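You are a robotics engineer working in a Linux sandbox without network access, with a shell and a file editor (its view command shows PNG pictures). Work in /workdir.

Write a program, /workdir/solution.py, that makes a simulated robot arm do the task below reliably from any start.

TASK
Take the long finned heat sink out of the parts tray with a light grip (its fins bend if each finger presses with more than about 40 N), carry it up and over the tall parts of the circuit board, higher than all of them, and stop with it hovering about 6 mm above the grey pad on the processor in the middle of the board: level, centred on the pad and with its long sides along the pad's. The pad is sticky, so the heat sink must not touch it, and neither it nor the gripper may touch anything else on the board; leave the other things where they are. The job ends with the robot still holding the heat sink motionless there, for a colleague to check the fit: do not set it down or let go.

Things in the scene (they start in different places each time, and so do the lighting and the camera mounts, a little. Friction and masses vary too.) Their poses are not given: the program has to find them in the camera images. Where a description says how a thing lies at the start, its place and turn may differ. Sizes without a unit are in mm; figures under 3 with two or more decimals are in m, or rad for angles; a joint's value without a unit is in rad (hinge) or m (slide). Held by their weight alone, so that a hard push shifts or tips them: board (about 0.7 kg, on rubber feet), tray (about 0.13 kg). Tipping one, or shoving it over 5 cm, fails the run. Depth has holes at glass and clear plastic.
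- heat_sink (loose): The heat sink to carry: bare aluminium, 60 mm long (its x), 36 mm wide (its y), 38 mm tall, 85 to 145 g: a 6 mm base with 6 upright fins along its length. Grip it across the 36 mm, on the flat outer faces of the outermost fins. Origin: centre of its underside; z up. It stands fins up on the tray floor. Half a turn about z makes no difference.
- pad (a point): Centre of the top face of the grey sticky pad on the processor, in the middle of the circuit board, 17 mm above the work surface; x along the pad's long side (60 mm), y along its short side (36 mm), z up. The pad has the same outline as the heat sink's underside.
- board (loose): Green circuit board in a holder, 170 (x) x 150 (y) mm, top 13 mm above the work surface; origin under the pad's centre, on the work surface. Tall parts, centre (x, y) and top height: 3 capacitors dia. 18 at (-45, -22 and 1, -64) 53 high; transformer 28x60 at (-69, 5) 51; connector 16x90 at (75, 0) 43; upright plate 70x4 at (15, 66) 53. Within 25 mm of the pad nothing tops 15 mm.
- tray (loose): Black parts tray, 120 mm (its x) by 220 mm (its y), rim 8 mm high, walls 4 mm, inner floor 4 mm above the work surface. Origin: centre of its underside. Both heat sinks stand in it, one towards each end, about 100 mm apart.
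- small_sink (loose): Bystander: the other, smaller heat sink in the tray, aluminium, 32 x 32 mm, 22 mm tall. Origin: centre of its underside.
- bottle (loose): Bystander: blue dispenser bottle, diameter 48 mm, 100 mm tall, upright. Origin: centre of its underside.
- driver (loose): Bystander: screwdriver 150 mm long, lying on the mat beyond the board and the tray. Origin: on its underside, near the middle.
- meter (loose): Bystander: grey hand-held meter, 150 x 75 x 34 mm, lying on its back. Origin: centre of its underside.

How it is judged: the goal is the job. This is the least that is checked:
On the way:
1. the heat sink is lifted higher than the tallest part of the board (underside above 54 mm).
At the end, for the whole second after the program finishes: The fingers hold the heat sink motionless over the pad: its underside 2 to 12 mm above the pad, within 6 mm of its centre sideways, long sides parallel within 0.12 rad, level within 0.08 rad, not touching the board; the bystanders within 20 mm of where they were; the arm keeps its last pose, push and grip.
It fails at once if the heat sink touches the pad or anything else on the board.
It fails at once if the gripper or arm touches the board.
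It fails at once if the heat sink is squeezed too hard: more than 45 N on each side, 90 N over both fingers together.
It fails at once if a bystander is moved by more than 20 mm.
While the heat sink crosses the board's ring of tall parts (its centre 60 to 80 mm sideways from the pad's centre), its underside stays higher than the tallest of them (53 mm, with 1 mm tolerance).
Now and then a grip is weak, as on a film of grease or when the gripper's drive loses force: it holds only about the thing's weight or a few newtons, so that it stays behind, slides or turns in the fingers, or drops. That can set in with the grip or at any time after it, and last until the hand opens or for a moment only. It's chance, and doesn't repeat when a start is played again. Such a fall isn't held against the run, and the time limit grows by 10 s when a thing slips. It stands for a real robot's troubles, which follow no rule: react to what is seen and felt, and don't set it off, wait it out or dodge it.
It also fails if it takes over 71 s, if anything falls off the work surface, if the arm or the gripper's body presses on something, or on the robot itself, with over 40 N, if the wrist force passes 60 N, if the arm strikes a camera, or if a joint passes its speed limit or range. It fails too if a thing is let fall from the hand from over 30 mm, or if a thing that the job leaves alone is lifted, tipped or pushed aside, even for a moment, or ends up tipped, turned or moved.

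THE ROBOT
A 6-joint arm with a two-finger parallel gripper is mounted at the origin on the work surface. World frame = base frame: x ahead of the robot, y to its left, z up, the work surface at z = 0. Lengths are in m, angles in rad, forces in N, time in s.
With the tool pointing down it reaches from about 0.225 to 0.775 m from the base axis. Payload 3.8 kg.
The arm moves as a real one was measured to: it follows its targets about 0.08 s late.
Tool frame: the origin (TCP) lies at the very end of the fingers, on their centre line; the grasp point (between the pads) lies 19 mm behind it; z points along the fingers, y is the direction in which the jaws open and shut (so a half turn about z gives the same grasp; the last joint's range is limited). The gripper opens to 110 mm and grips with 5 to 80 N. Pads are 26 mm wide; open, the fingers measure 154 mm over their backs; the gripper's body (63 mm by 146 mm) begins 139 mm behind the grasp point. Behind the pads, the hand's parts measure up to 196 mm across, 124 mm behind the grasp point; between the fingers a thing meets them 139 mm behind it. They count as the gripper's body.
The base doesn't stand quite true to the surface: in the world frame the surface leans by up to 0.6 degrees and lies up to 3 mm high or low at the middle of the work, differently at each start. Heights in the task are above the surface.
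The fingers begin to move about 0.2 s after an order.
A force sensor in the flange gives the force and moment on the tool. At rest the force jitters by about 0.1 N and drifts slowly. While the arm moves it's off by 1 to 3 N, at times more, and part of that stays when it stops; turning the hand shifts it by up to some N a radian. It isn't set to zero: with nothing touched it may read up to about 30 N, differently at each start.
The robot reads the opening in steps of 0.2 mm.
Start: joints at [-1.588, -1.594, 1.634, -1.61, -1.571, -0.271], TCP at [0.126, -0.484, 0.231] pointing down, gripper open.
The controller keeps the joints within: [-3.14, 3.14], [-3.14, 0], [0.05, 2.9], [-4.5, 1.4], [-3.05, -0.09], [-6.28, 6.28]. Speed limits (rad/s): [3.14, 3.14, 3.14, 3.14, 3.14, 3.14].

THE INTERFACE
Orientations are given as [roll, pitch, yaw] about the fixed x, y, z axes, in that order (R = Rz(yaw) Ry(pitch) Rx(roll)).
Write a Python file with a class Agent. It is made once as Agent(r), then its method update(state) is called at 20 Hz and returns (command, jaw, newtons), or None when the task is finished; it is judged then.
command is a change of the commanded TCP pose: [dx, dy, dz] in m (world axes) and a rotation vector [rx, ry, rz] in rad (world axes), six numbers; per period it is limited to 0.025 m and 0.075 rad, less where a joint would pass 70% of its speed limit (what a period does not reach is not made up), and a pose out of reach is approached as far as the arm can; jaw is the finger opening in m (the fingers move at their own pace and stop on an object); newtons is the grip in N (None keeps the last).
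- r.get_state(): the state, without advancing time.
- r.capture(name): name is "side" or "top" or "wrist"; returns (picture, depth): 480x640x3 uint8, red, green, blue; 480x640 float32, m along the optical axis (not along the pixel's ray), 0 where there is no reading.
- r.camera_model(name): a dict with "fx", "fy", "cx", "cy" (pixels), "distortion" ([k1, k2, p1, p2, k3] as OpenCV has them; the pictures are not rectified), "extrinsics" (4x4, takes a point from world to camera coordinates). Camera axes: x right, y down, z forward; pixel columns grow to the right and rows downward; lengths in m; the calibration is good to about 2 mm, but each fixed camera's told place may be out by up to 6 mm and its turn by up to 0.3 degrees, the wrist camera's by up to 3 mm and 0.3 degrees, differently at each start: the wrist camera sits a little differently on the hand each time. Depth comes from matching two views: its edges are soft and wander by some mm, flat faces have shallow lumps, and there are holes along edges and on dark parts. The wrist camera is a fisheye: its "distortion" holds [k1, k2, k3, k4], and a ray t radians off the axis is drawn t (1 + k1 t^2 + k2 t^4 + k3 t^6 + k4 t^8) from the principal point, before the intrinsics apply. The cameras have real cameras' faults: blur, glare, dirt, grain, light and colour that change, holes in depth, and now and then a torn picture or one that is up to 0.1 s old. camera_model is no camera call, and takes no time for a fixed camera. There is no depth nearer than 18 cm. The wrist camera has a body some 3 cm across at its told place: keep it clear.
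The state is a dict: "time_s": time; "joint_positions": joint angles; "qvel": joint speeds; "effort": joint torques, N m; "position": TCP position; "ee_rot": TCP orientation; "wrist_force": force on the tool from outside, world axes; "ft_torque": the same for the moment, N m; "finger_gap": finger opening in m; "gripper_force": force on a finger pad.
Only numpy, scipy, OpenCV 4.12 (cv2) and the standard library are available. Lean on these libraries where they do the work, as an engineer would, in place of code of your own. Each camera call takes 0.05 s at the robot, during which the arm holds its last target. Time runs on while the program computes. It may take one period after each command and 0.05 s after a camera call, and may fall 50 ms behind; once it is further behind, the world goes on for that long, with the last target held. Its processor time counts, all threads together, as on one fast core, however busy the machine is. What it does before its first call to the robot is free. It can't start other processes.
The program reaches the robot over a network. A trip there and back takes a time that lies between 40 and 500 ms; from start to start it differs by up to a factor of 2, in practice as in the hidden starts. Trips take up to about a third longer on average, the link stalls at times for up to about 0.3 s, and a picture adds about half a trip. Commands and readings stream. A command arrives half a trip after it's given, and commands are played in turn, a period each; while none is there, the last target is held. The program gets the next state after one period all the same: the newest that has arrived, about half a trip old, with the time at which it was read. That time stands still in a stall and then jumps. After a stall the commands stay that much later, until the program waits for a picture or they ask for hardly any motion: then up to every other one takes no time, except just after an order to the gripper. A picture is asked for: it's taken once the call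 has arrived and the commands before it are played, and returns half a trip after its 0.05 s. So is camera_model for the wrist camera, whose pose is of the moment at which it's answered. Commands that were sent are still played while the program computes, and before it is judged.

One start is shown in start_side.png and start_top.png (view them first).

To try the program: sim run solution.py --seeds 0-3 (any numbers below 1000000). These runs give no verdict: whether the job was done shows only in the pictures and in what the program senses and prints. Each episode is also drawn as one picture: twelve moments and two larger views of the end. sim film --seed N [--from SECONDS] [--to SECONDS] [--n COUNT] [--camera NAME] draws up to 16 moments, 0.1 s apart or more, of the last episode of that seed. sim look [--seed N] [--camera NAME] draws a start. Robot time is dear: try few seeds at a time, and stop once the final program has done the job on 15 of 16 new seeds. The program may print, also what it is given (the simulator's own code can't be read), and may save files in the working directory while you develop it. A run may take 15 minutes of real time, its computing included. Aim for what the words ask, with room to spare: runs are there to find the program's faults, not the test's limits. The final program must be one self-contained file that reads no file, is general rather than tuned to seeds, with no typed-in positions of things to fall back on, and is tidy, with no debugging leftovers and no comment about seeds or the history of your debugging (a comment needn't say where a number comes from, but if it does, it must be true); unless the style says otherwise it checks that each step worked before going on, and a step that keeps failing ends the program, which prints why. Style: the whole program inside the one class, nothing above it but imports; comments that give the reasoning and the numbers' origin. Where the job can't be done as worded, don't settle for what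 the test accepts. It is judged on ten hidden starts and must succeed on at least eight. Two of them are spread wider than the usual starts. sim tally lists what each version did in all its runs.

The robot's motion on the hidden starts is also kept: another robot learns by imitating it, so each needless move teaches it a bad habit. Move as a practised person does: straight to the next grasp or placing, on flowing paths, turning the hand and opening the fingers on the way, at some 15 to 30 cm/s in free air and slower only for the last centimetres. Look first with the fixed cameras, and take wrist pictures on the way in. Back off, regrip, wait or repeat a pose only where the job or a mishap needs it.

View /workdir/start_side.png

View /workdir/start_top.png

```bash
cd /workdir; ls -la; sim --help; sim run --help; sim look --help; sim film --help; nproc; python3 -c "import matplotlib"
```

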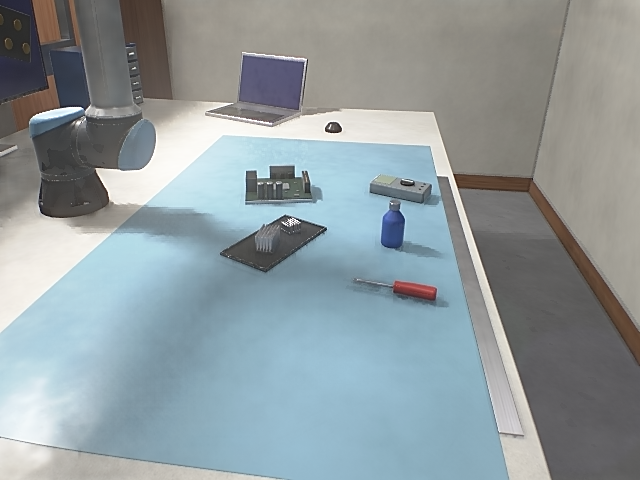

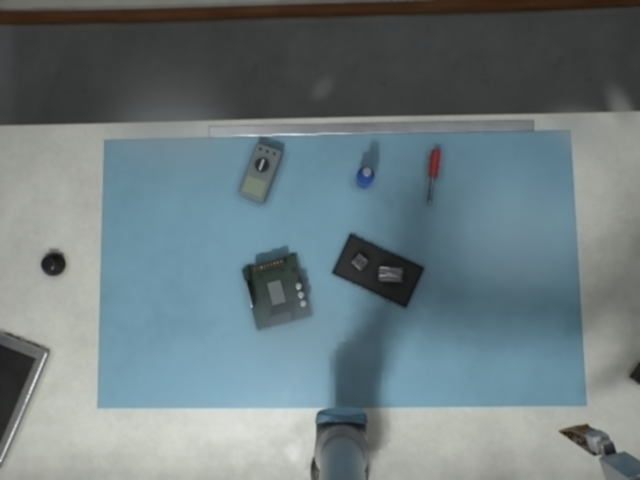

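```text
total 564
drwxr-xr-x  3 agent agent   4096 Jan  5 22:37 .
drwxr-xr-x 23 root  root    4096 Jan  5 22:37 ..
drwxr-xr-x  2 agent agent   4096 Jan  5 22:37 pics
-rw-r--r--  1 agent agent 301798 Jan  1  1970 start_side.png
-rw-r--r--  1 agent agent 258912 Jan  1  1970 start_top.png
usage: sim [-h] {run,look,film,tally} ...

positional arguments:
  {run,look,film,tally}

options:
  -h, --help            show this help message and exit
usage: sim run [-h] [--seeds SEEDS] [--film] program

positional arguments:
  program

options:
  -h, --help     show this help message and exit
  --seeds SEEDS
  --film
usage: sim look [-h] [--seed SEED] [--camera CAMERA]

options:
  -h, --help       show this help message and exit
  --seed SEED
  --camera CAMERA
usage: sim film [-h] [--seed SEED] [--from START] [--to STOP] [--n N]
                [--camera CAMERA]

options:
  -h, --help       show this help message and exit
  --seed SEED
  --from START
  --to STOP
  --n N
  --camera CAMERA
4
Traceback (most recent call last):
  File "<string>", line 1, in <module>
    import matplotlib
ModuleNotFoundError: No module named 'matplotlib'
```

```bash
cd /workdir; mkdir -p d; cat > probe.py <<'E'
import numpy as np, pickle, time, os
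class Agent:
    def __init__(s,r):
        s.r=r
    def update(s,st):
        r=s.r; D={'st':st}
        print(st)
        for n in ['top','side','wrist']:
            im,d=r.capture(n); t=r.get_state()['time_s']; m=r.camera_model(n); D[n]=(im,d,m); print(n,t,r.get_state()['time_s'],m)
        pickle.dump(D,open('d/p%d.pkl'%time.time_ns(),'wb'))
        return None
E
sim run probe.py --seeds 0-5; ls d pics; for s in 6 7; do sim look --seed $s; done; sim look --seed 0 --camera wrist
```

```text
seed 0: ran (3.18 s)
  peaks (forces smoothed over 0.04 s; joint_speed as a share of its limit): {'wrist_N': 0.03, 'joint_speed': 0.0}
  printed:
    {'time_s': 0.0, 'joint_positions': array([-1.588296, -1.594296,  1.6338  , -1.610304, -1.5708  , -0.271308]), 'qvel': array([ 0.00059438, -0.00032664, -0.00121691, -0.00033953, -0.00090653,
           -0.00027715]), 'effort': array([-3.88116925e-02, -2.31178127e+01, -2.45785933e+01, -2.88518408e+00,
           -7.60130924e-03,  2.03106586e-02]), 'position': array([ 0.12554891, -0.48398004,  0.23110148]), 'ee_rot': array([-3.14158813e+00,  2.55445470e-06,  1.82460465e+00]), 'wrist_force': array([ 2.91859884,  5.10189364, -8.51328797]), 'ft_torque': array([ 0.17237741, -0.18213048, -0.04948811]), 'gripper_force': 0.0, 'finger_gap': 0.11042400000000001}
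    top 0.3583 0.3583 {'fx': 438.34666666666664, 'fy': 438.34666666666664, 'cx': 319.5, 'cy': 239.5, 'distortion': array([-0.05,  0.06,  0.  ,  0.  ,  0.  ]), 'extrinsics': array([[-0.00734832, -0.99996696, -0.00347528,  0.01645553],
           [-0.99608251,  0.00762595, -0.08809923,  0.59756524],
           [ 0.08812282,  0.00281428, -0.99610564,  1.13513511],
           [ 0.        ,  0.        ,  0.        ,  1.        ]])}
    side 0.875 0.875 {'fx': 492.4, 'fy': 492.4, 'cx': 318.6, 'cy': 200.5, 'distortion': array([ 0.16, -0.22,  0.  ,  0.  ,  0.  ]), 'extrinsics': array([[ 0.99038133,  0.13800235,  0.01000829, -0.59456782],
           [ 0.06125976, -0.37247682, -0.92601742,  0.01313632],
           [-0.12406472,  0.91772347, -0.37734808,  1.21950773],
           [ 0.        ,  0.        ,  0.        ,  1.        ]])}
    wrist 1.3917 1.725 {'fx': 299.088, 'fy': 299.17600000000004, 'cx': 316.976, 'cy': 273.46, 'distortion': array([-0.02293,  0.00081, -0.00123, -0.00019]), 'extrinsics': array([[-0.96767179, -0.25221083,  0.00100801,  0.00778336],
           [-0.24391872,  0.93685854,  0.25059874,  0.44918814],
           [-0.06414808,  0.24225145, -0.96809052,  0.58414052],
           [ 0.        ,  0.        ,  0.        ,  1.        ]])}
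seed 1: ran (3.28 s)
  peaks (forces smoothed over 0.04 s; joint_speed as a share of its limit): {'wrist_N': 0.04, 'joint_speed': 0.0}
  printed:
    {'time_s': 0.0, 'joint_positions': array([-1.588296, -1.594296,  1.6338  , -1.610304, -1.5708  , -0.271296]), 'qvel': array([-0.00025916,  0.00025176, -0.00085089, -0.00059467,  0.00120903,
            0.00075379]), 'effort': array([  0.26409412, -23.45289622, -24.53169854,  -2.86171019,
             0.06956362,   0.04728584]), 'position': array([ 0.12554891, -0.48398004,  0.23110148]), 'ee_rot': array([-3.14158813e+00,  2.55450898e-06,  1.82459265e+00]), 'wrist_force': array([ 0.61950453, -5.22573397, -2.2050322 ]), 'ft_torque': array([-0.05827057,  0.00171027, -0.01150461]), 'gripper_force': 0.0, 'finger_gap': 0.11042400000000001}
    top 0.375 0.375 {'fx': 438.34666666666664, 'fy': 438.34666666666664, 'cx': 319.5, 'cy': 239.5, 'distortion': array([-0.05,  0.06,  0.  ,  0.  ,  0.  ]), 'extrinsics': array([[-2.01265009e-02, -9.99795508e-01, -1.96623874e-03,
             3.86942101e-02],
           [-9.95768541e-01,  2.02217336e-02, -8.96442695e-02,
             5.92768698e-01],
           [ 8.96656987e-02,  1.53693208e-04, -9.95971907e-01,
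             1.15402782e+00],
           [ 0.00000000e+00,  0.00000000e+00,  0.00000000e+00,
             1.00000000e+00]])}
    side 0.925 0.925 {'fx': 492.4, 'fy': 492.4, 'cx': 318.6, 'cy': 200.5, 'distortion': array([ 0.16, -0.22,  0.  ,  0.  ,  0.  ]), 'extrinsics': array([[ 0.99161932,  0.12458749, -0.03419188, -0.59332696],
           [ 0.01821312, -0.39682072, -0.91771542,  0.03808213],
           [-0.12790391,  0.9094016 , -0.39576422,  1.21396274],
           [ 0.        ,  0.        ,  0.        ,  1.        ]])}
    wrist 1.475 1.8167 {'fx': 299.088, 'fy': 299.17600000000004, 'cx': 316.976, 'cy': 273.46, 'distortion': array([-0.02293,  0.00081, -0.00123, -0.00019]), 'extrinsics': array([[-0.9676717 , -0.25221114,  0.00100799,  0.00778165],
           [-0.24391902,  0.93685843,  0.25059888,  0.44918714],
           [-0.06414817,  0.24225158, -0.96809048,  0.58414341],
           [ 0.        ,  0.        ,  0.        ,  1.        ]])}
seed 2: ran (3.46 s)
  peaks (forces smoothed over 0.04 s; joint_speed as a share of its limit): {'wrist_N': 0.03, 'joint_speed': 0.0}
  printed:
    {'time_s': 0.0, 'joint_positions': array([-1.588296, -1.594296,  1.6338  , -1.610304, -1.5708  , -0.271296]), 'qvel': array([-0.00020503, -0.00048512, -0.00024082,  0.0010431 ,  0.00021927,
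           -0.00034359]), 'effort': array([-1.07562384e-01, -2.31692127e+01, -2.45848582e+01, -2.88995852e+00,
           -8.20388860e-03, -3.66659891e-02]), 'position': array([ 0.12554891, -0.48398004,  0.23110148]), 'ee_rot': array([-3.14158813e+00,  2.55450898e-06,  1.82459265e+00]), 'wrist_force': array([-0.22275469, -1.69374274, -7.40219821]), 'ft_torque': array([-0.00388087,  0.11098602, -0.02452098]), 'gripper_force': 0.0, 'finger_gap': 0.11042400000000001}
    top 0.4167 0.4167 {'fx': 438.34666666666664, 'fy': 438.34666666666664, 'cx': 319.5, 'cy': 239.5, 'distortion': array([-0.05,  0.06,  0.  ,  0.  ,  0.  ]), 'extrinsics': array([[ 0.01453463, -0.99971046,  0.0191764 ,  0.00422232],
           [-0.99535528, -0.01629132, -0.09488128,  0.5996829 ],
           [ 0.09516622, -0.01770827, -0.99530388,  1.15509594],
           [ 0.        ,  0.        ,  0.        ,  1.        ]])}
    side 1.0167 1.0167 {'fx': 492.4, 'fy': 492.4, 'cx': 318.6, 'cy': 200.5, 'distortion': array([ 0.16, -0.22,  0.  ,  0.  ,  0.  ]), 'extrinsics': array([[ 9.91190125e-01,  1.31494842e-01,  1.58506552e-02,
            -6.02370437e-01],
           [ 6.87307502e-02, -4.08362166e-01, -9.10228776e-01,
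            -5.30814905e-04],
           [-1.13217581e-01,  9.03299202e-01, -4.13802285e-01,
             1.21094193e+00],
           [ 0.00000000e+00,  0.00000000e+00,  0.00000000e+00,
             1.00000000e+00]])}
    wrist 1.6167 1.9833 {'fx': 299.088, 'fy': 299.17600000000004, 'cx': 316.976, 'cy': 273.46, 'distortion': array([-0.02293,  0.00081, -0.00123, -0.00019]), 'extrinsics': array([[-0.96767178, -0.25221086,  0.00100795,  0.00777327],
           [-0.24391875,  0.9368585 ,  0.25059886,  0.44918205],
           [-0.06414806,  0.24225159, -0.96809049,  0.58414893],
           [ 0.        ,  0.        ,  0.        ,  1.        ]])}
seed 3: ran (3.44 s)
  peaks (forces smoothed over 0.04 s; joint_speed as a share of its limit): {'wrist_N': 0.03, 'joint_speed': 0.0}
  printed:
    {'time_s': 0.0, 'joint_positions': array([-1.588296, -1.594296,  1.6338  , -1.610304, -1.5708  , -0.271296]), 'qvel': array([-8.98900034e-04,  8.60960797e-04, -2.92982991e-04,  7.74287278e-04,
            1.20111966e-05, -7.17859946e-04]), 'effort': array([-2.78610265e-01, -2.34111860e+01, -2.45824340e+01, -2.82254320e+00,
           -5.77098758e-03, -7.22085787e-03]), 'position': array([ 0.12554891, -0.48398004,  0.23110148]), 'ee_rot': array([-3.14158813e+00,  2.55450898e-06,  1.82459265e+00]), 'wrist_force': array([2.51816548, 0.23410911, 0.71220876]), 'ft_torque': array([ 0.00467163, -0.03130628, -0.01763293]), 'gripper_force': 0.0, 'finger_gap': 0.11042400000000001}
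    top 0.3917 0.3917 {'fx': 438.34666666666664, 'fy': 438.34666666666664, 'cx': 319.5, 'cy': 239.5, 'distortion': array([-0.05,  0.06,  0.  ,  0.  ,  0.  ]), 'extrinsics': array([[ 0.02348821, -0.99966066, -0.01126382,  0.0245991 ],
           [-0.99705232, -0.02260078, -0.07332034,  0.57749054],
           [ 0.07304089,  0.01295278, -0.99724483,  1.1653909 ],
           [ 0.        ,  0.        ,  0.        ,  1.        ]])}
    side 0.9917 0.9917 {'fx': 492.4, 'fy': 492.4, 'cx': 318.6, 'cy': 200.5, 'distortion': array([ 0.16, -0.22,  0.  ,  0.  ,  0.  ]), 'extrinsics': array([[ 0.99070583,  0.13468673,  0.0190119 , -0.58085938],
           [ 0.06927919, -0.37935354, -0.92265448,  0.00967517],
           [-0.11705709,  0.91539629, -0.38515875,  1.18962468],
           [ 0.        ,  0.        ,  0.        ,  1.        ]])}
    wrist 1.5833 1.9583 {'fx': 299.088, 'fy': 299.17600000000004, 'cx': 316.976, 'cy': 273.46, 'distortion': array([-0.02293,  0.00081, -0.00123, -0.00019]), 'extrinsics': array([[-0.96767181, -0.25221071,  0.00100788,  0.00778009],
           [-0.24391864,  0.93685857,  0.25059873,  0.44918611],
           [-0.06414793,  0.24225149, -0.96809052,  0.5841414 ],
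           [ 0.        ,  0.        ,  0.        ,  1.        ]])}
seed 4: ran (3.02 s)
  peaks (forces smoothed over 0.04 s; joint_speed as a share of its limit): {'wrist_N': 0.04, 'joint_speed': 0.0}
  printed:
    {'time_s': 0.0, 'joint_positions': array([-1.588296, -1.594296,  1.6338  , -1.610304, -1.5708  , -0.271296]), 'qvel': array([-0.00033983,  0.00010956, -0.00079885,  0.00015297, -0.00150991,
            0.00060478]), 'effort': array([  0.2063405 , -23.58715675, -24.56623957,  -2.84662593,
            -0.03404099,  -0.02782305]), 'position': array([ 0.12554891, -0.48398004,  0.23110148]), 'ee_rot': array([-3.14158813e+00,  2.55450898e-06,  1.82459265e+00]), 'wrist_force': array([-6.5441271 , -0.7695136 , -1.85179184]), 'ft_torque': array([-0.00893908,  0.21412771, -0.04883552]), 'gripper_force': 0.0, 'finger_gap': 0.11042400000000001}
    top 0.35 0.35 {'fx': 438.34666666666664, 'fy': 438.34666666666664, 'cx': 319.5, 'cy': 239.5, 'distortion': array([-0.05,  0.06,  0.  ,  0.  ,  0.  ]), 'extrinsics': array([[ 0.01193485, -0.99984367, -0.01304567,  0.0248611 ],
           [-0.99537979, -0.01063649, -0.09542509,  0.59902554],
           [ 0.09527141,  0.01412428, -0.99535113,  1.15675823],
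           [ 0.        ,  0.        ,  0.        ,  1.        ]])}
    side 0.825 0.825 {'fx': 492.4, 'fy': 492.4, 'cx': 318.6, 'cy': 200.5, 'distortion': array([ 0.16, -0.22,  0.  ,  0.  ,  0.  ]), 'extrinsics': array([[ 0.98454617,  0.17507259, -0.00429296, -0.56123633],
           [ 0.0650502 , -0.38835917, -0.91920924,  0.01906409],
           [-0.16259555,  0.90472468, -0.39374604,  1.26791724],
           [ 0.        ,  0.        ,  0.        ,  1.        ]])}
    wrist 1.3 1.575 {'fx': 299.088, 'fy': 299.17600000000004, 'cx': 316.976, 'cy': 273.46, 'distortion': array([-0.02293,  0.00081, -0.00123, -0.00019]), 'extrinsics': array([[-0.96767176, -0.25221093,  0.00100802,  0.00778409],
           [-0.24391881,  0.93685851,  0.25059878,  0.44918869],
           [-0.06414812,  0.24225149, -0.96809051,  0.58414355],
           [ 0.        ,  0.        ,  0.        ,  1.        ]])}
seed 5: ran (2.83 s)
  peaks (forces smoothed over 0.04 s; joint_speed as a share of its limit): {'wrist_N': 0.02, 'joint_speed': 0.0}
  printed:
    {'time_s': 0.0, 'joint_positions': array([-1.588296, -1.594296,  1.6338  , -1.610304, -1.5708  , -0.271308]), 'qvel': array([ 0.0002466 ,  0.00140169, -0.00102197, -0.00141156,  0.00057445,
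            0.00015406]), 'effort': array([-9.21129975e-02, -2.32315616e+01, -2.46531233e+01, -2.85075064e+00,
           -6.21074942e-02,  2.36437829e-02]), 'position': array([ 0.12554891, -0.48398004,  0.23110148]), 'ee_rot': array([-3.14158813e+00,  2.55445470e-06,  1.82460465e+00]), 'wrist_force': array([ 0.95630088, -5.92400956, -1.23468351]), 'ft_torque': array([-0.33158657, -0.09341917,  0.18515025]), 'gripper_force': 0.0, 'finger_gap': 0.11042400000000001}
    top 0.2917 0.2917 {'fx': 438.34666666666664, 'fy': 438.34666666666664, 'cx': 319.5, 'cy': 239.5, 'distortion': array([-0.05,  0.06,  0.  ,  0.  ,  0.  ]), 'extrinsics': array([[-0.01618314, -0.99982997,  0.00883991,  0.02480994],
           [-0.996398  ,  0.01539029, -0.08339166,  0.58501196],
           [ 0.08324143, -0.0101576 , -0.99647764,  1.14761256],
           [ 0.        ,  0.        ,  0.        ,  1.        ]])}
    side 0.725 0.725 {'fx': 492.4, 'fy': 492.4, 'cx': 318.6, 'cy': 200.5, 'distortion': array([ 0.16, -0.22,  0.  ,  0.  ,  0.  ]), 'extrinsics': array([[ 0.9922953 ,  0.12190951, -0.02209329, -0.58083524],
           [ 0.02524208, -0.37350929, -0.92728294,  0.05552115],
           [-0.12129666,  0.91958082, -0.37370876,  1.21179108],
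           [ 0.        ,  0.        ,  0.        ,  1.        ]])}
    wrist 1.1417 1.4083 {'fx': 299.088, 'fy': 299.17600000000004, 'cx': 316.976, 'cy': 273.46, 'distortion': array([-0.02293,  0.00081, -0.00123, -0.00019]), 'extrinsics': array([[-0.9676718 , -0.25221079,  0.00100787,  0.00777405],
           [-0.24391871,  0.93685854,  0.25059876,  0.44918248],
           [-0.06414795,  0.24225152, -0.96809051,  0.58414672],
           [ 0.        ,  0.        ,  0.        ,  1.        ]])}
6 run
d:
p1799188709869776456.pkl
p1799188709942995181.pkl
p1799188709948032771.pkl
p1799188710037422886.pkl
p1799188712738441015.pkl
p1799188712765803263.pkl

pics:
picture: /workdir/pics/look_1.png
picture: /workdir/pics/look_2.png
picture: /workdir/pics/look_3.png
```

```bash
cd /workdir; cat > v.py <<'E'
import pickle,glob,cv2,numpy as np
from scipy.spatial.transform import Rotation as R
np.set_printoptions(precision=4,suppress=True)
rows=[];rows2=[]
for f in sorted(glob.glob('d/p*.pkl')):
    D=pickle.load(open(f,'rb'))
    im,d,m=D['top']
    K=np.array([[m['fx'],0,m['cx']],[0,m['fy'],m['cy']],[0,0,1]])
    uv=np.mgrid[:480,:640][::-1].reshape(2,-1).T.astype(np.float32)
    n=cv2.undistortPoints(uv[:,None],K,m['distortion']).reshape(480,640,2)
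    P=np.dstack([n*d[...,None],d]); T=np.linalg.inv(m['extrinsics']); W=P@T[:3,:3].T+T[:3,3]
    z=cv2.applyColorMap(np.clip((W[...,2]+.015)/.08*255,0,255).astype(np.uint8),cv2.COLORMAP_TURBO); z[d==0]=0
    s=np.s_[180:380,170:490]
    rows.append(np.hstack([cv2.resize(a[s],None,fx=2.5,fy=2.5,interpolation=cv2.INTER_CUBIC) for a in (im[...,::-1],z)]))
    st=D['st'];H=np.eye(4);H[:3,:3]=R.from_euler('xyz',st['ee_rot']).as_matrix();H[:3,3]=st['position']
    print(np.linalg.inv(H)@np.linalg.inv(D['wrist'][2]['extrinsics']))
cv2.imwrite('a.png',np.vstack(rows[:3]));cv2.imwrite('b.png',np.vstack(rows[3:]))
E
python3 v.py
```

View /workdir/a.png

View /workdir/b.png

View /workdir/pics/look_3.png

```text
[[-0.0012  0.9681  0.2506 -0.0812]
 [-1.     -0.0009 -0.0013  0.0089]
 [-0.001  -0.2506  0.9681 -0.2218]
 [ 0.      0.      0.      1.    ]]
[[-0.0012  0.9681  0.2506 -0.0812]
 [-1.     -0.0009 -0.0013  0.0089]
 [-0.001  -0.2506  0.9681 -0.2218]
 [ 0.      0.      0.      1.    ]]
[[-0.0012  0.9681  0.2506 -0.0812]
 [-1.     -0.0009 -0.0013  0.0089]
 [-0.001  -0.2506  0.9681 -0.2218]
 [ 0.      0.      0.      1.    ]]
[[-0.0012  0.9681  0.2506 -0.0812]
 [-1.     -0.0009 -0.0013  0.0089]
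 [-0.001  -0.2506  0.9681 -0.2218]
 [ 0.      0.      0.      1.    ]]
[[-0.0012  0.9681  0.2506 -0.0812]
 [-1.     -0.0009 -0.0013  0.0089]
 [-0.001  -0.2506  0.9681 -0.2218]
 [ 0.      0.      0.      1.    ]]
[[-0.0012  0.9681  0.2506 -0.0812]
 [-1.     -0.0009 -0.0013  0.0089]
 [-0.001  -0.2506  0.9681 -0.2218]
 [ 0.      0.      0.      1.    ]]
```

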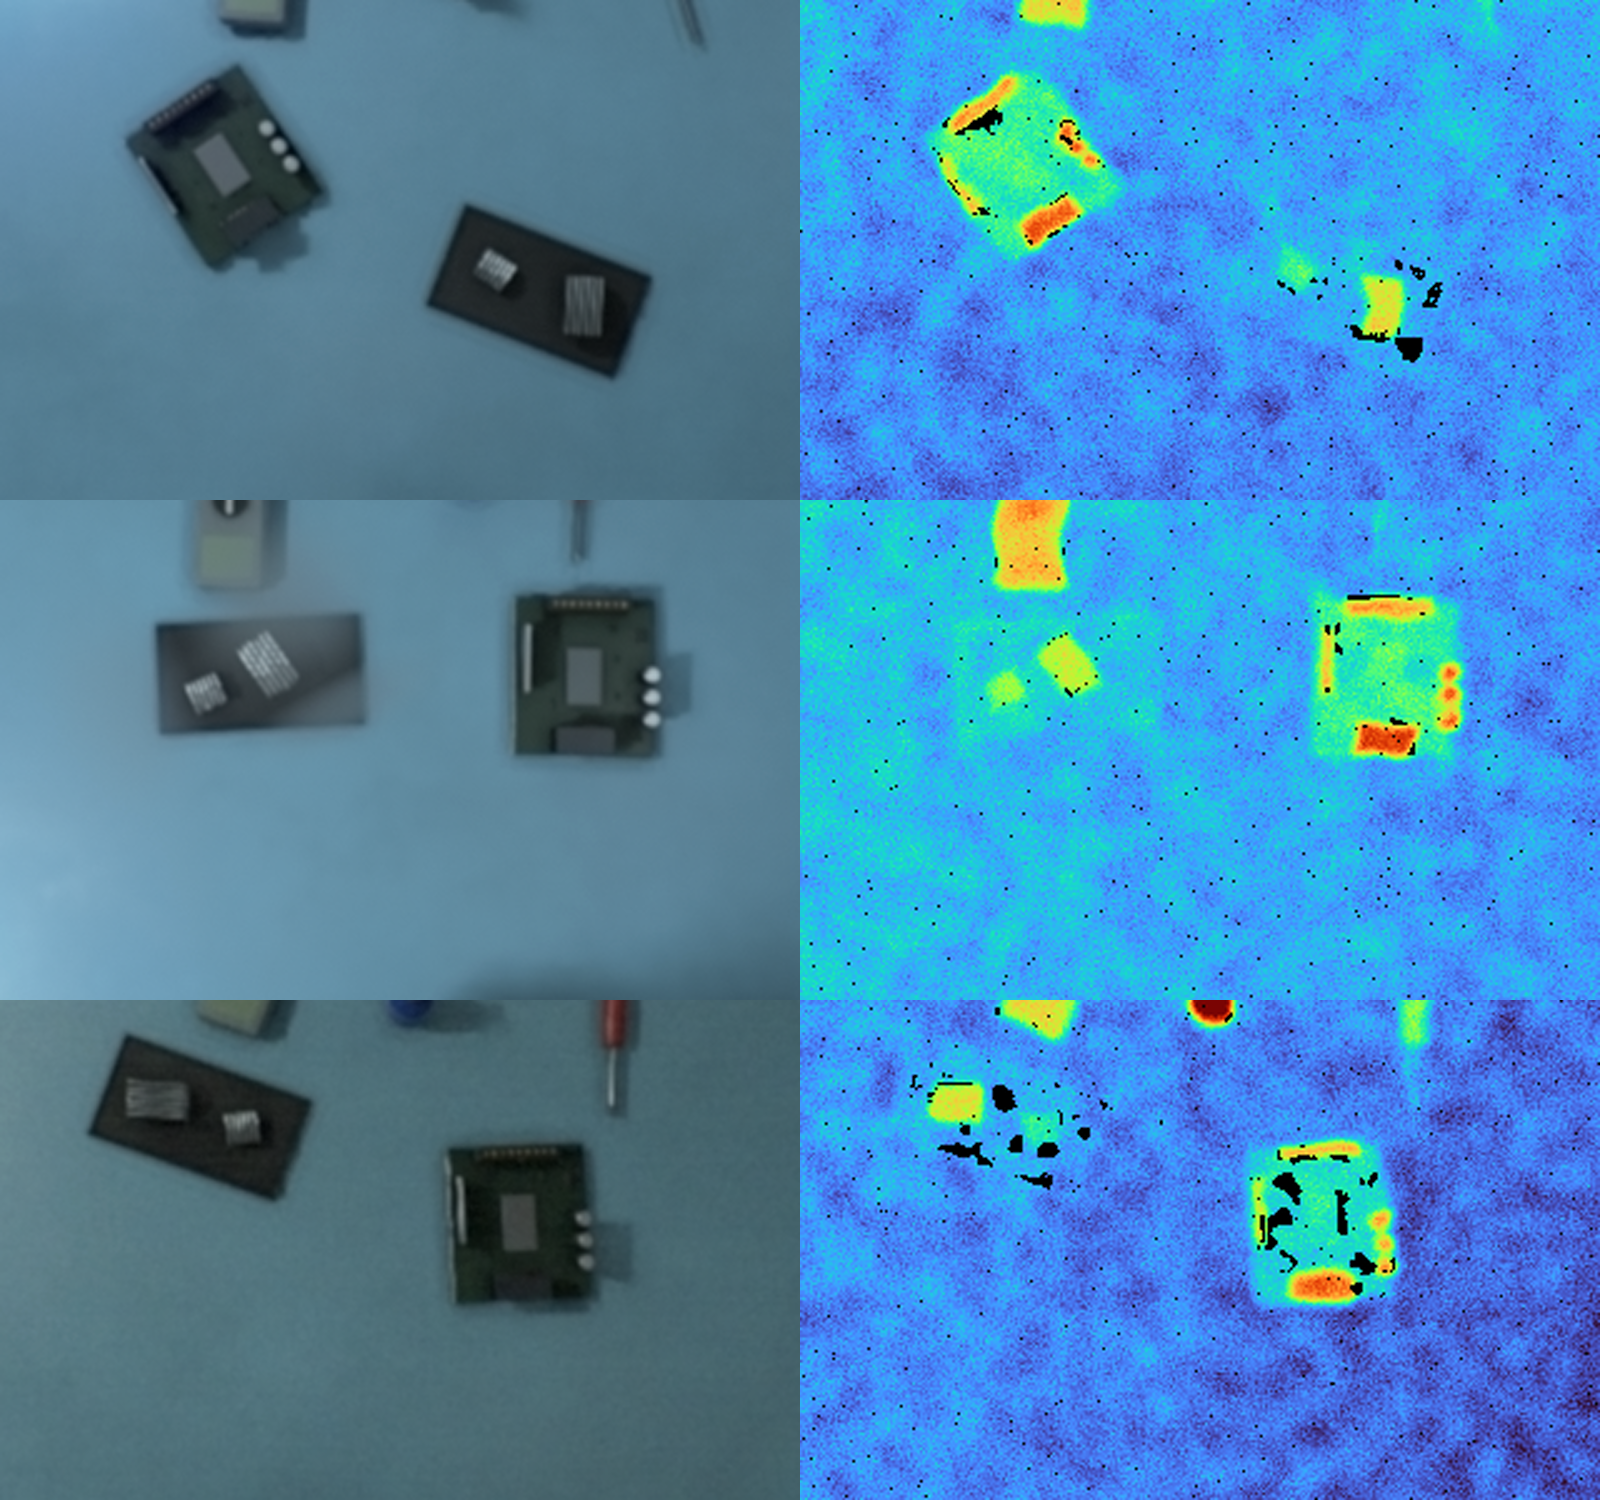

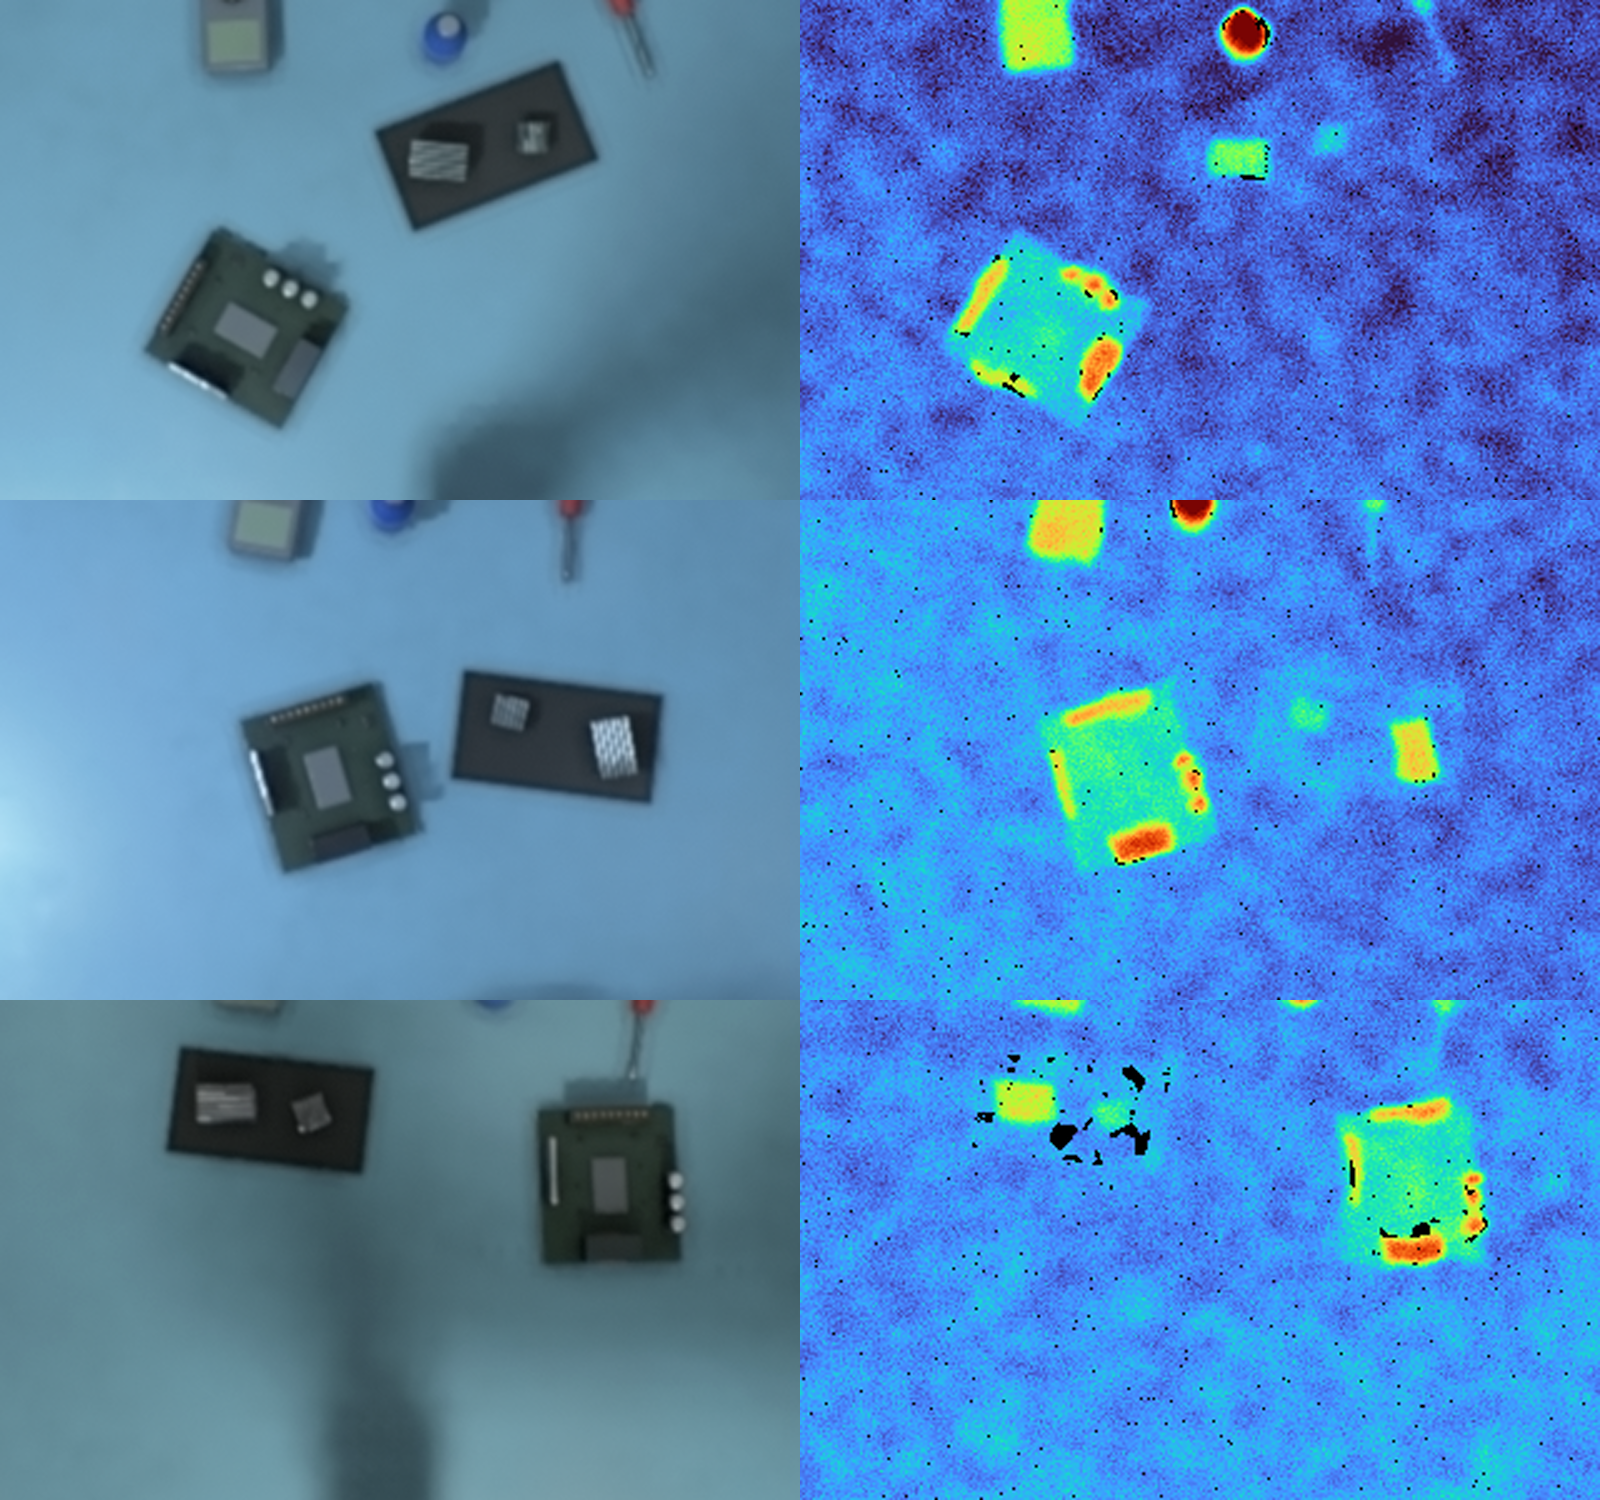

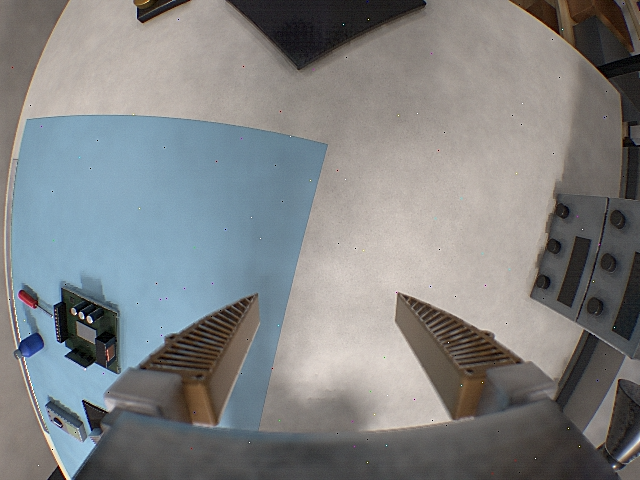

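```bash
cd /workdir; cat > p2.py <<'E'
import pickle, time
import cv2
import numpy as np
from scipy import ndimage, optimize
from scipy.spatial.transform import Rotation

class Agent:
    CELL=0.003
    X0,Y0,NX,NY=0.12,-0.6,250,400
    def __init__(s,r):
        cv2.setNumThreads(1)
        s.r=r; s.script=s.job(); s.jaw=0.11; s.grip=25; s.D={'log':[],'pics':[]}
    def update(s,st):
        s.st=st
        c=next(s.script,None)
        s.D['log'].append((st,s.pos.copy()))
        if c is None:
            pickle.dump(s.D,open('d/q%d.pkl'%time.time_ns(),'wb')); return None
        return c,s.jaw,s.grip
    def hmap(s,im,d,m):
        K=np.array([[m['fx'],0,m['cx']],[0,m['fy'],m['cy']],[0,0,1]])
        uv=np.mgrid[:480,:640][::-1].reshape(2,-1).T.astype(np.float32)
        n=cv2.undistortPoints(uv[:,None],K,m['distortion']).reshape(480,640,2)
        T=np.linalg.inv(m['extrinsics']); W=(np.dstack([n*d[...,None],d])@T[:3,:3].T+T[:3,3])[d>0]
        W=W[(W[:,0]>.15)&(W[:,0]<.82)&(abs(W[:,1])<.59)]
        A=np.c_[W[:,:2],np.ones(len(W))]; p=np.array([0,0,np.median(W[:,2])])
        for t in (.02,.01,.007):
            k=abs(W[:,2]-A@p)<t; p=np.linalg.lstsq(A[k][::7],W[k,2][::7],rcond=None)[0]
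        h=W[:,2]-A@p
        i=np.rint((W[:,0]-s.X0)/s.CELL).astype(int)*s.NY+np.rint((W[:,1]-s.Y0)/s.CELL).astype(int)
        f=lambda w:cv2.GaussianBlur(np.bincount(i,w,s.NX*s.NY).reshape(s.NX,s.NY).astype(np.float32),(0,0),.8)
        return f(h)/(f(None)+1e-3),p
    def match(s,H,boxes,n,angs):
        g=np.mgrid[-n:n+1,-n:n+1]*s.CELL; best=(9,)
        for a in angs:
            x=g[0]*np.cos(a)+g[1]*np.sin(a);y=-g[0]*np.sin(a)+g[1]*np.cos(a);T=np.zeros(x.shape,np.float32)
            for cx,cy,lx,ly,h in boxes: T[(abs(x-cx/1e3)<lx/2e3)&(abs(y-cy/1e3)<ly/2e3)]=h/1e3
            T=cv2.GaussianBlur(T,(0,0),1)
            v,_,l,_=cv2.minMaxLoc(cv2.matchTemplate(H,T,cv2.TM_SQDIFF)/(T**2).sum())
            if v<best[0]: best=(v,s.X0+(l[1]+n)*s.CELL,s.Y0+(l[0]+n)*s.CELL,a)
        return best
    def move(s,p,yaw,v=.2):
        p0=s.pos.copy();y0=s.yaw;p=np.array(p)
        n=int(max(np.linalg.norm(p-p0)/v,abs(yaw-y0)/.7,.8)*20)
        for t in np.arange(1,n+1)/n:
            u=t**3*(10-15*t+6*t*t);q=p0+(p-p0)*u;y=y0+(yaw-y0)*u
            c=np.r_[q-s.pos,0,0,y-s.yaw];s.pos=q;s.yaw=y;yield c
    def wait(s,n):
        for _ in range(n): yield np.zeros(6)
    def pic(s,tag):
        yield from s.wait(4)
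        im,d=s.r.capture('wrist');st=s.r.get_state();s.D['pics'].append((tag,im,d,st))
        print(tag,st['time_s'],(st['position']-s.pos)*1e3,st['finger_gap'],st['gripper_force'],st['wrist_force'])
    def job(s):
        s.pos=s.st['position'].copy();s.yaw=s.st['ee_rot'][2]
        im,d=s.r.capture('top');m=s.r.camera_model('top');s.D['top']=(im,d,m);s.D['wm']=s.r.camera_model('wrist');s.D['st']=s.st
        t=time.process_time()
        H,p=s.hmap(im,d,m)
        b=s.match(H,[(0,0,170,150,13),(-22,-64,64,16,50),(-69,5,28,60,51),(75,0,16,90,43),(15,66,70,8,45)],38,np.radians(np.arange(0,360,4)))
        k=s.match(H,[(0,0,60,36,38)],16,np.radians(np.arange(0,180,4)))
        print(b,k,p,time.process_time()-t);s.D['b']=b;s.D['k']=k
        near=lambda a,r:r+(a-r+np.pi/2)%np.pi-np.pi/2
        s.jaw=.075
        yield from s.move([k[1],k[2],.095],near(k[3],2.5))
        yield from s.pic('pre')
        yield from s.move([k[1],k[2],.013],s.yaw,.08)
        yield from s.pic('at')
        s.jaw=0.02
        yield from s.wait(25)
        yield from s.pic('closed')
        yield from s.move([k[1],k[2],.095],s.yaw,.08)
        yield from s.pic('lift')
        yield from s.move([b[1],b[2],.095],near(b[3],s.yaw))
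        yield from s.pic('over')
        yield from s.move([b[1],b[2],.045],s.yaw,.05)
        yield from s.pic('low')
E
sim run p2.py --seeds 0-3
```

```text
seed 0: ran (16.57 s, 0.24 s of it while the program computed)
  peaks (forces smoothed over 0.04 s; joint_speed as a share of its limit): {'wrist_N': 2.01, 'joint_speed': 0.31}
  printed:
    (0.08441677689552307, 0.567, -0.21599999999999997, np.float64(6.213372137099813)) (0.1897377371788025, 0.5820000000000001, 0.126, np.float64(0.6283185307179586)) [0.00063317 0.00738328 0.00312189] 0.20313462
    pre 5.5083 [-0.00318205  0.00033011  0.00258821] 0.074992 0.0 [-5.11579629 -2.55772    -8.5948585 ]
    at 7.225 [ 0.00019961  0.00028356 -0.00040061] 0.074992 0.0 [-5.14483056 -1.76672591 -8.54544799]
    closed 9.225 [0.01229365 0.00830906 0.02567997] 0.034744000000000004 24.167827600613236 [-4.97452702 -1.96411093 -8.54672923]
    lift 10.9417 [-0.0858269   0.00556369 -0.12029902] 0.034744000000000004 24.16765628848225 [-4.53700806 -2.23694256 -9.77082667]
    over 13.3917 [-0.07426112  0.04978367 -0.12595647] 0.034744000000000004 24.16761317756027 [-3.49832925  2.04352251 -9.68362226]
    low 15.125 [-0.07680853  0.05508477 -0.11911662] 0.034744000000000004 24.167660605162382 [-4.03548753  2.27606275 -9.90384222]
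seed 1: ran (15.93 s, 0.25 s of it while the program computed)
  peaks (forces smoothed over 0.04 s; joint_speed as a share of its limit): {'wrist_N': 2.23, 'joint_speed': 0.38}
  printed:
    (0.07945162802934647, 0.405, 0.17100000000000004, np.float64(1.0471975511965976)) (0.14958234131336212, 0.585, -0.041999999999999926, np.float64(1.53588974175501)) [-0.00920237  0.00451918 -0.00143865] 0.21121044
    pre 5.0 [-2.33286917e-03  3.91556786e-03  7.23382756e-05] 0.074992 0.0 [-0.72460749 -6.11492796 -2.3508416 ]
    at 6.775 [-0.0041681   0.00448764  0.00127329] 0.074992 0.0 [-0.46180492 -5.3634003  -1.90087099]
    closed 8.8 [-0.00294927  0.00839768  0.0012733 ] 0.034916 24.49383770552231 [-0.87797992 -5.24074231 -2.19828153]
    lift 10.5667 [-0.10001373  0.02718863 -0.13767299] 0.034916 24.493399807834066 [ 0.23362798 -5.68704149 -3.88163722]
    over 12.7 [-0.09868712 -0.00356856 -0.1007146 ] 0.034916 24.49348297115648 [-2.32797532 -6.02539957 -2.88778121]
    low 14.4667 [-0.1044294  -0.00408551 -0.09172122] 0.034916 24.493330788864114 [-2.41226486 -5.51590173 -3.30959333]
seed 2: ran (18.3 s, 0.25 s of it while the program computed)
  peaks (forces smoothed over 0.04 s; joint_speed as a share of its limit): {'wrist_N': 1.71, 'joint_speed': 0.36}
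  printed:
    (0.08997837454080582, 0.525, -0.14699999999999996, np.float64(0.06981317007977318)) (0.12369292229413986, 0.648, 0.252, np.float64(1.4660765716752369)) [ 0.00523298  0.00716217 -0.00501638] 0.20452294999999998
    pre 6.425 [-0.00625427  0.00011061 -0.00596315] 0.074992 0.0 [-0.79626472 -2.68434997 -7.07662378]
    at 8.2167 [-0.00247942  0.00078563 -0.00128995] 0.074992 0.0 [-0.57841038 -2.38794148 -7.26292229]
    closed 10.3167 [ 0.00352515 -0.01061795 -0.00827682] 0.034572 24.93368089199066 [-0.34278896 -2.18813563 -7.83207541]
    lift 12.1333 [-0.06887683 -0.00692714 -0.11313779] 0.034572 24.934078752994537 [-0.05126362 -2.59821789 -8.55064748]
    over 15.0 [-0.056586    0.03471691 -0.08022628] 0.034572 24.93423342704773 [-2.04900089 -1.61822071 -8.29447244]
    low 16.7917 [-0.06284502  0.03831173 -0.0789867 ] 0.034572 24.934248626232147 [-2.09417561 -2.3774477  -8.41914098]
seed 3: ran (15.91 s, 0.25 s of it while the program computed)
  peaks (forces smoothed over 0.04 s; joint_speed as a share of its limit): {'wrist_N': 2.07, 'joint_speed': 0.26}
  printed:
    (0.06886057555675507, 0.558, 0.20700000000000007, np.float64(0.6283185307179586)) (0.1279105246067047, 0.411, -0.18899999999999995, np.float64(3.07177948351002)) [ 0.00869843 -0.00067127 -0.00320159] 0.20561079999999998
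    pre 3.9833 [-0.00073421  0.00470228  0.0015501 ] 0.074992 0.0 [ 0.35070714 -0.07291532  0.04495909]
    at 5.8167 [-0.00225921 -0.00089694  0.00104553] 0.074992 0.0 [ 1.49944188 -0.00201624  0.49729227]
    closed 7.8917 [-1.55415212e-02  2.19467008e-05 -1.43034926e-02] 0.034228 24.999616742134094 [1.03026945 0.33694949 0.03897931]
    lift 9.7 [-0.06738156  0.05758751 -0.09385579] 0.034228 24.998672604560852 [ 0.18143778  0.10381248 -1.48902387]
    over 12.6083 [-0.08679158 -0.01101809 -0.12282747] 0.034228 24.998597502708435 [ 0.43063209 -0.53204471 -1.41592836]
    low 14.4333 [-0.09481891 -0.01205235 -0.11703143] 0.034228 24.99856263399124 [ 0.62780799  0.08384786 -0.77108369]
seed 0 drawn, picture: /workdir/pics/film_10_0.png
seed 1 drawn, picture: /workdir/pics/film_10_1.png
seed 2 drawn, picture: /workdir/pics/film_10_2.png
seed 3 drawn, picture: /workdir/pics/film_10_3.png
4 run
```

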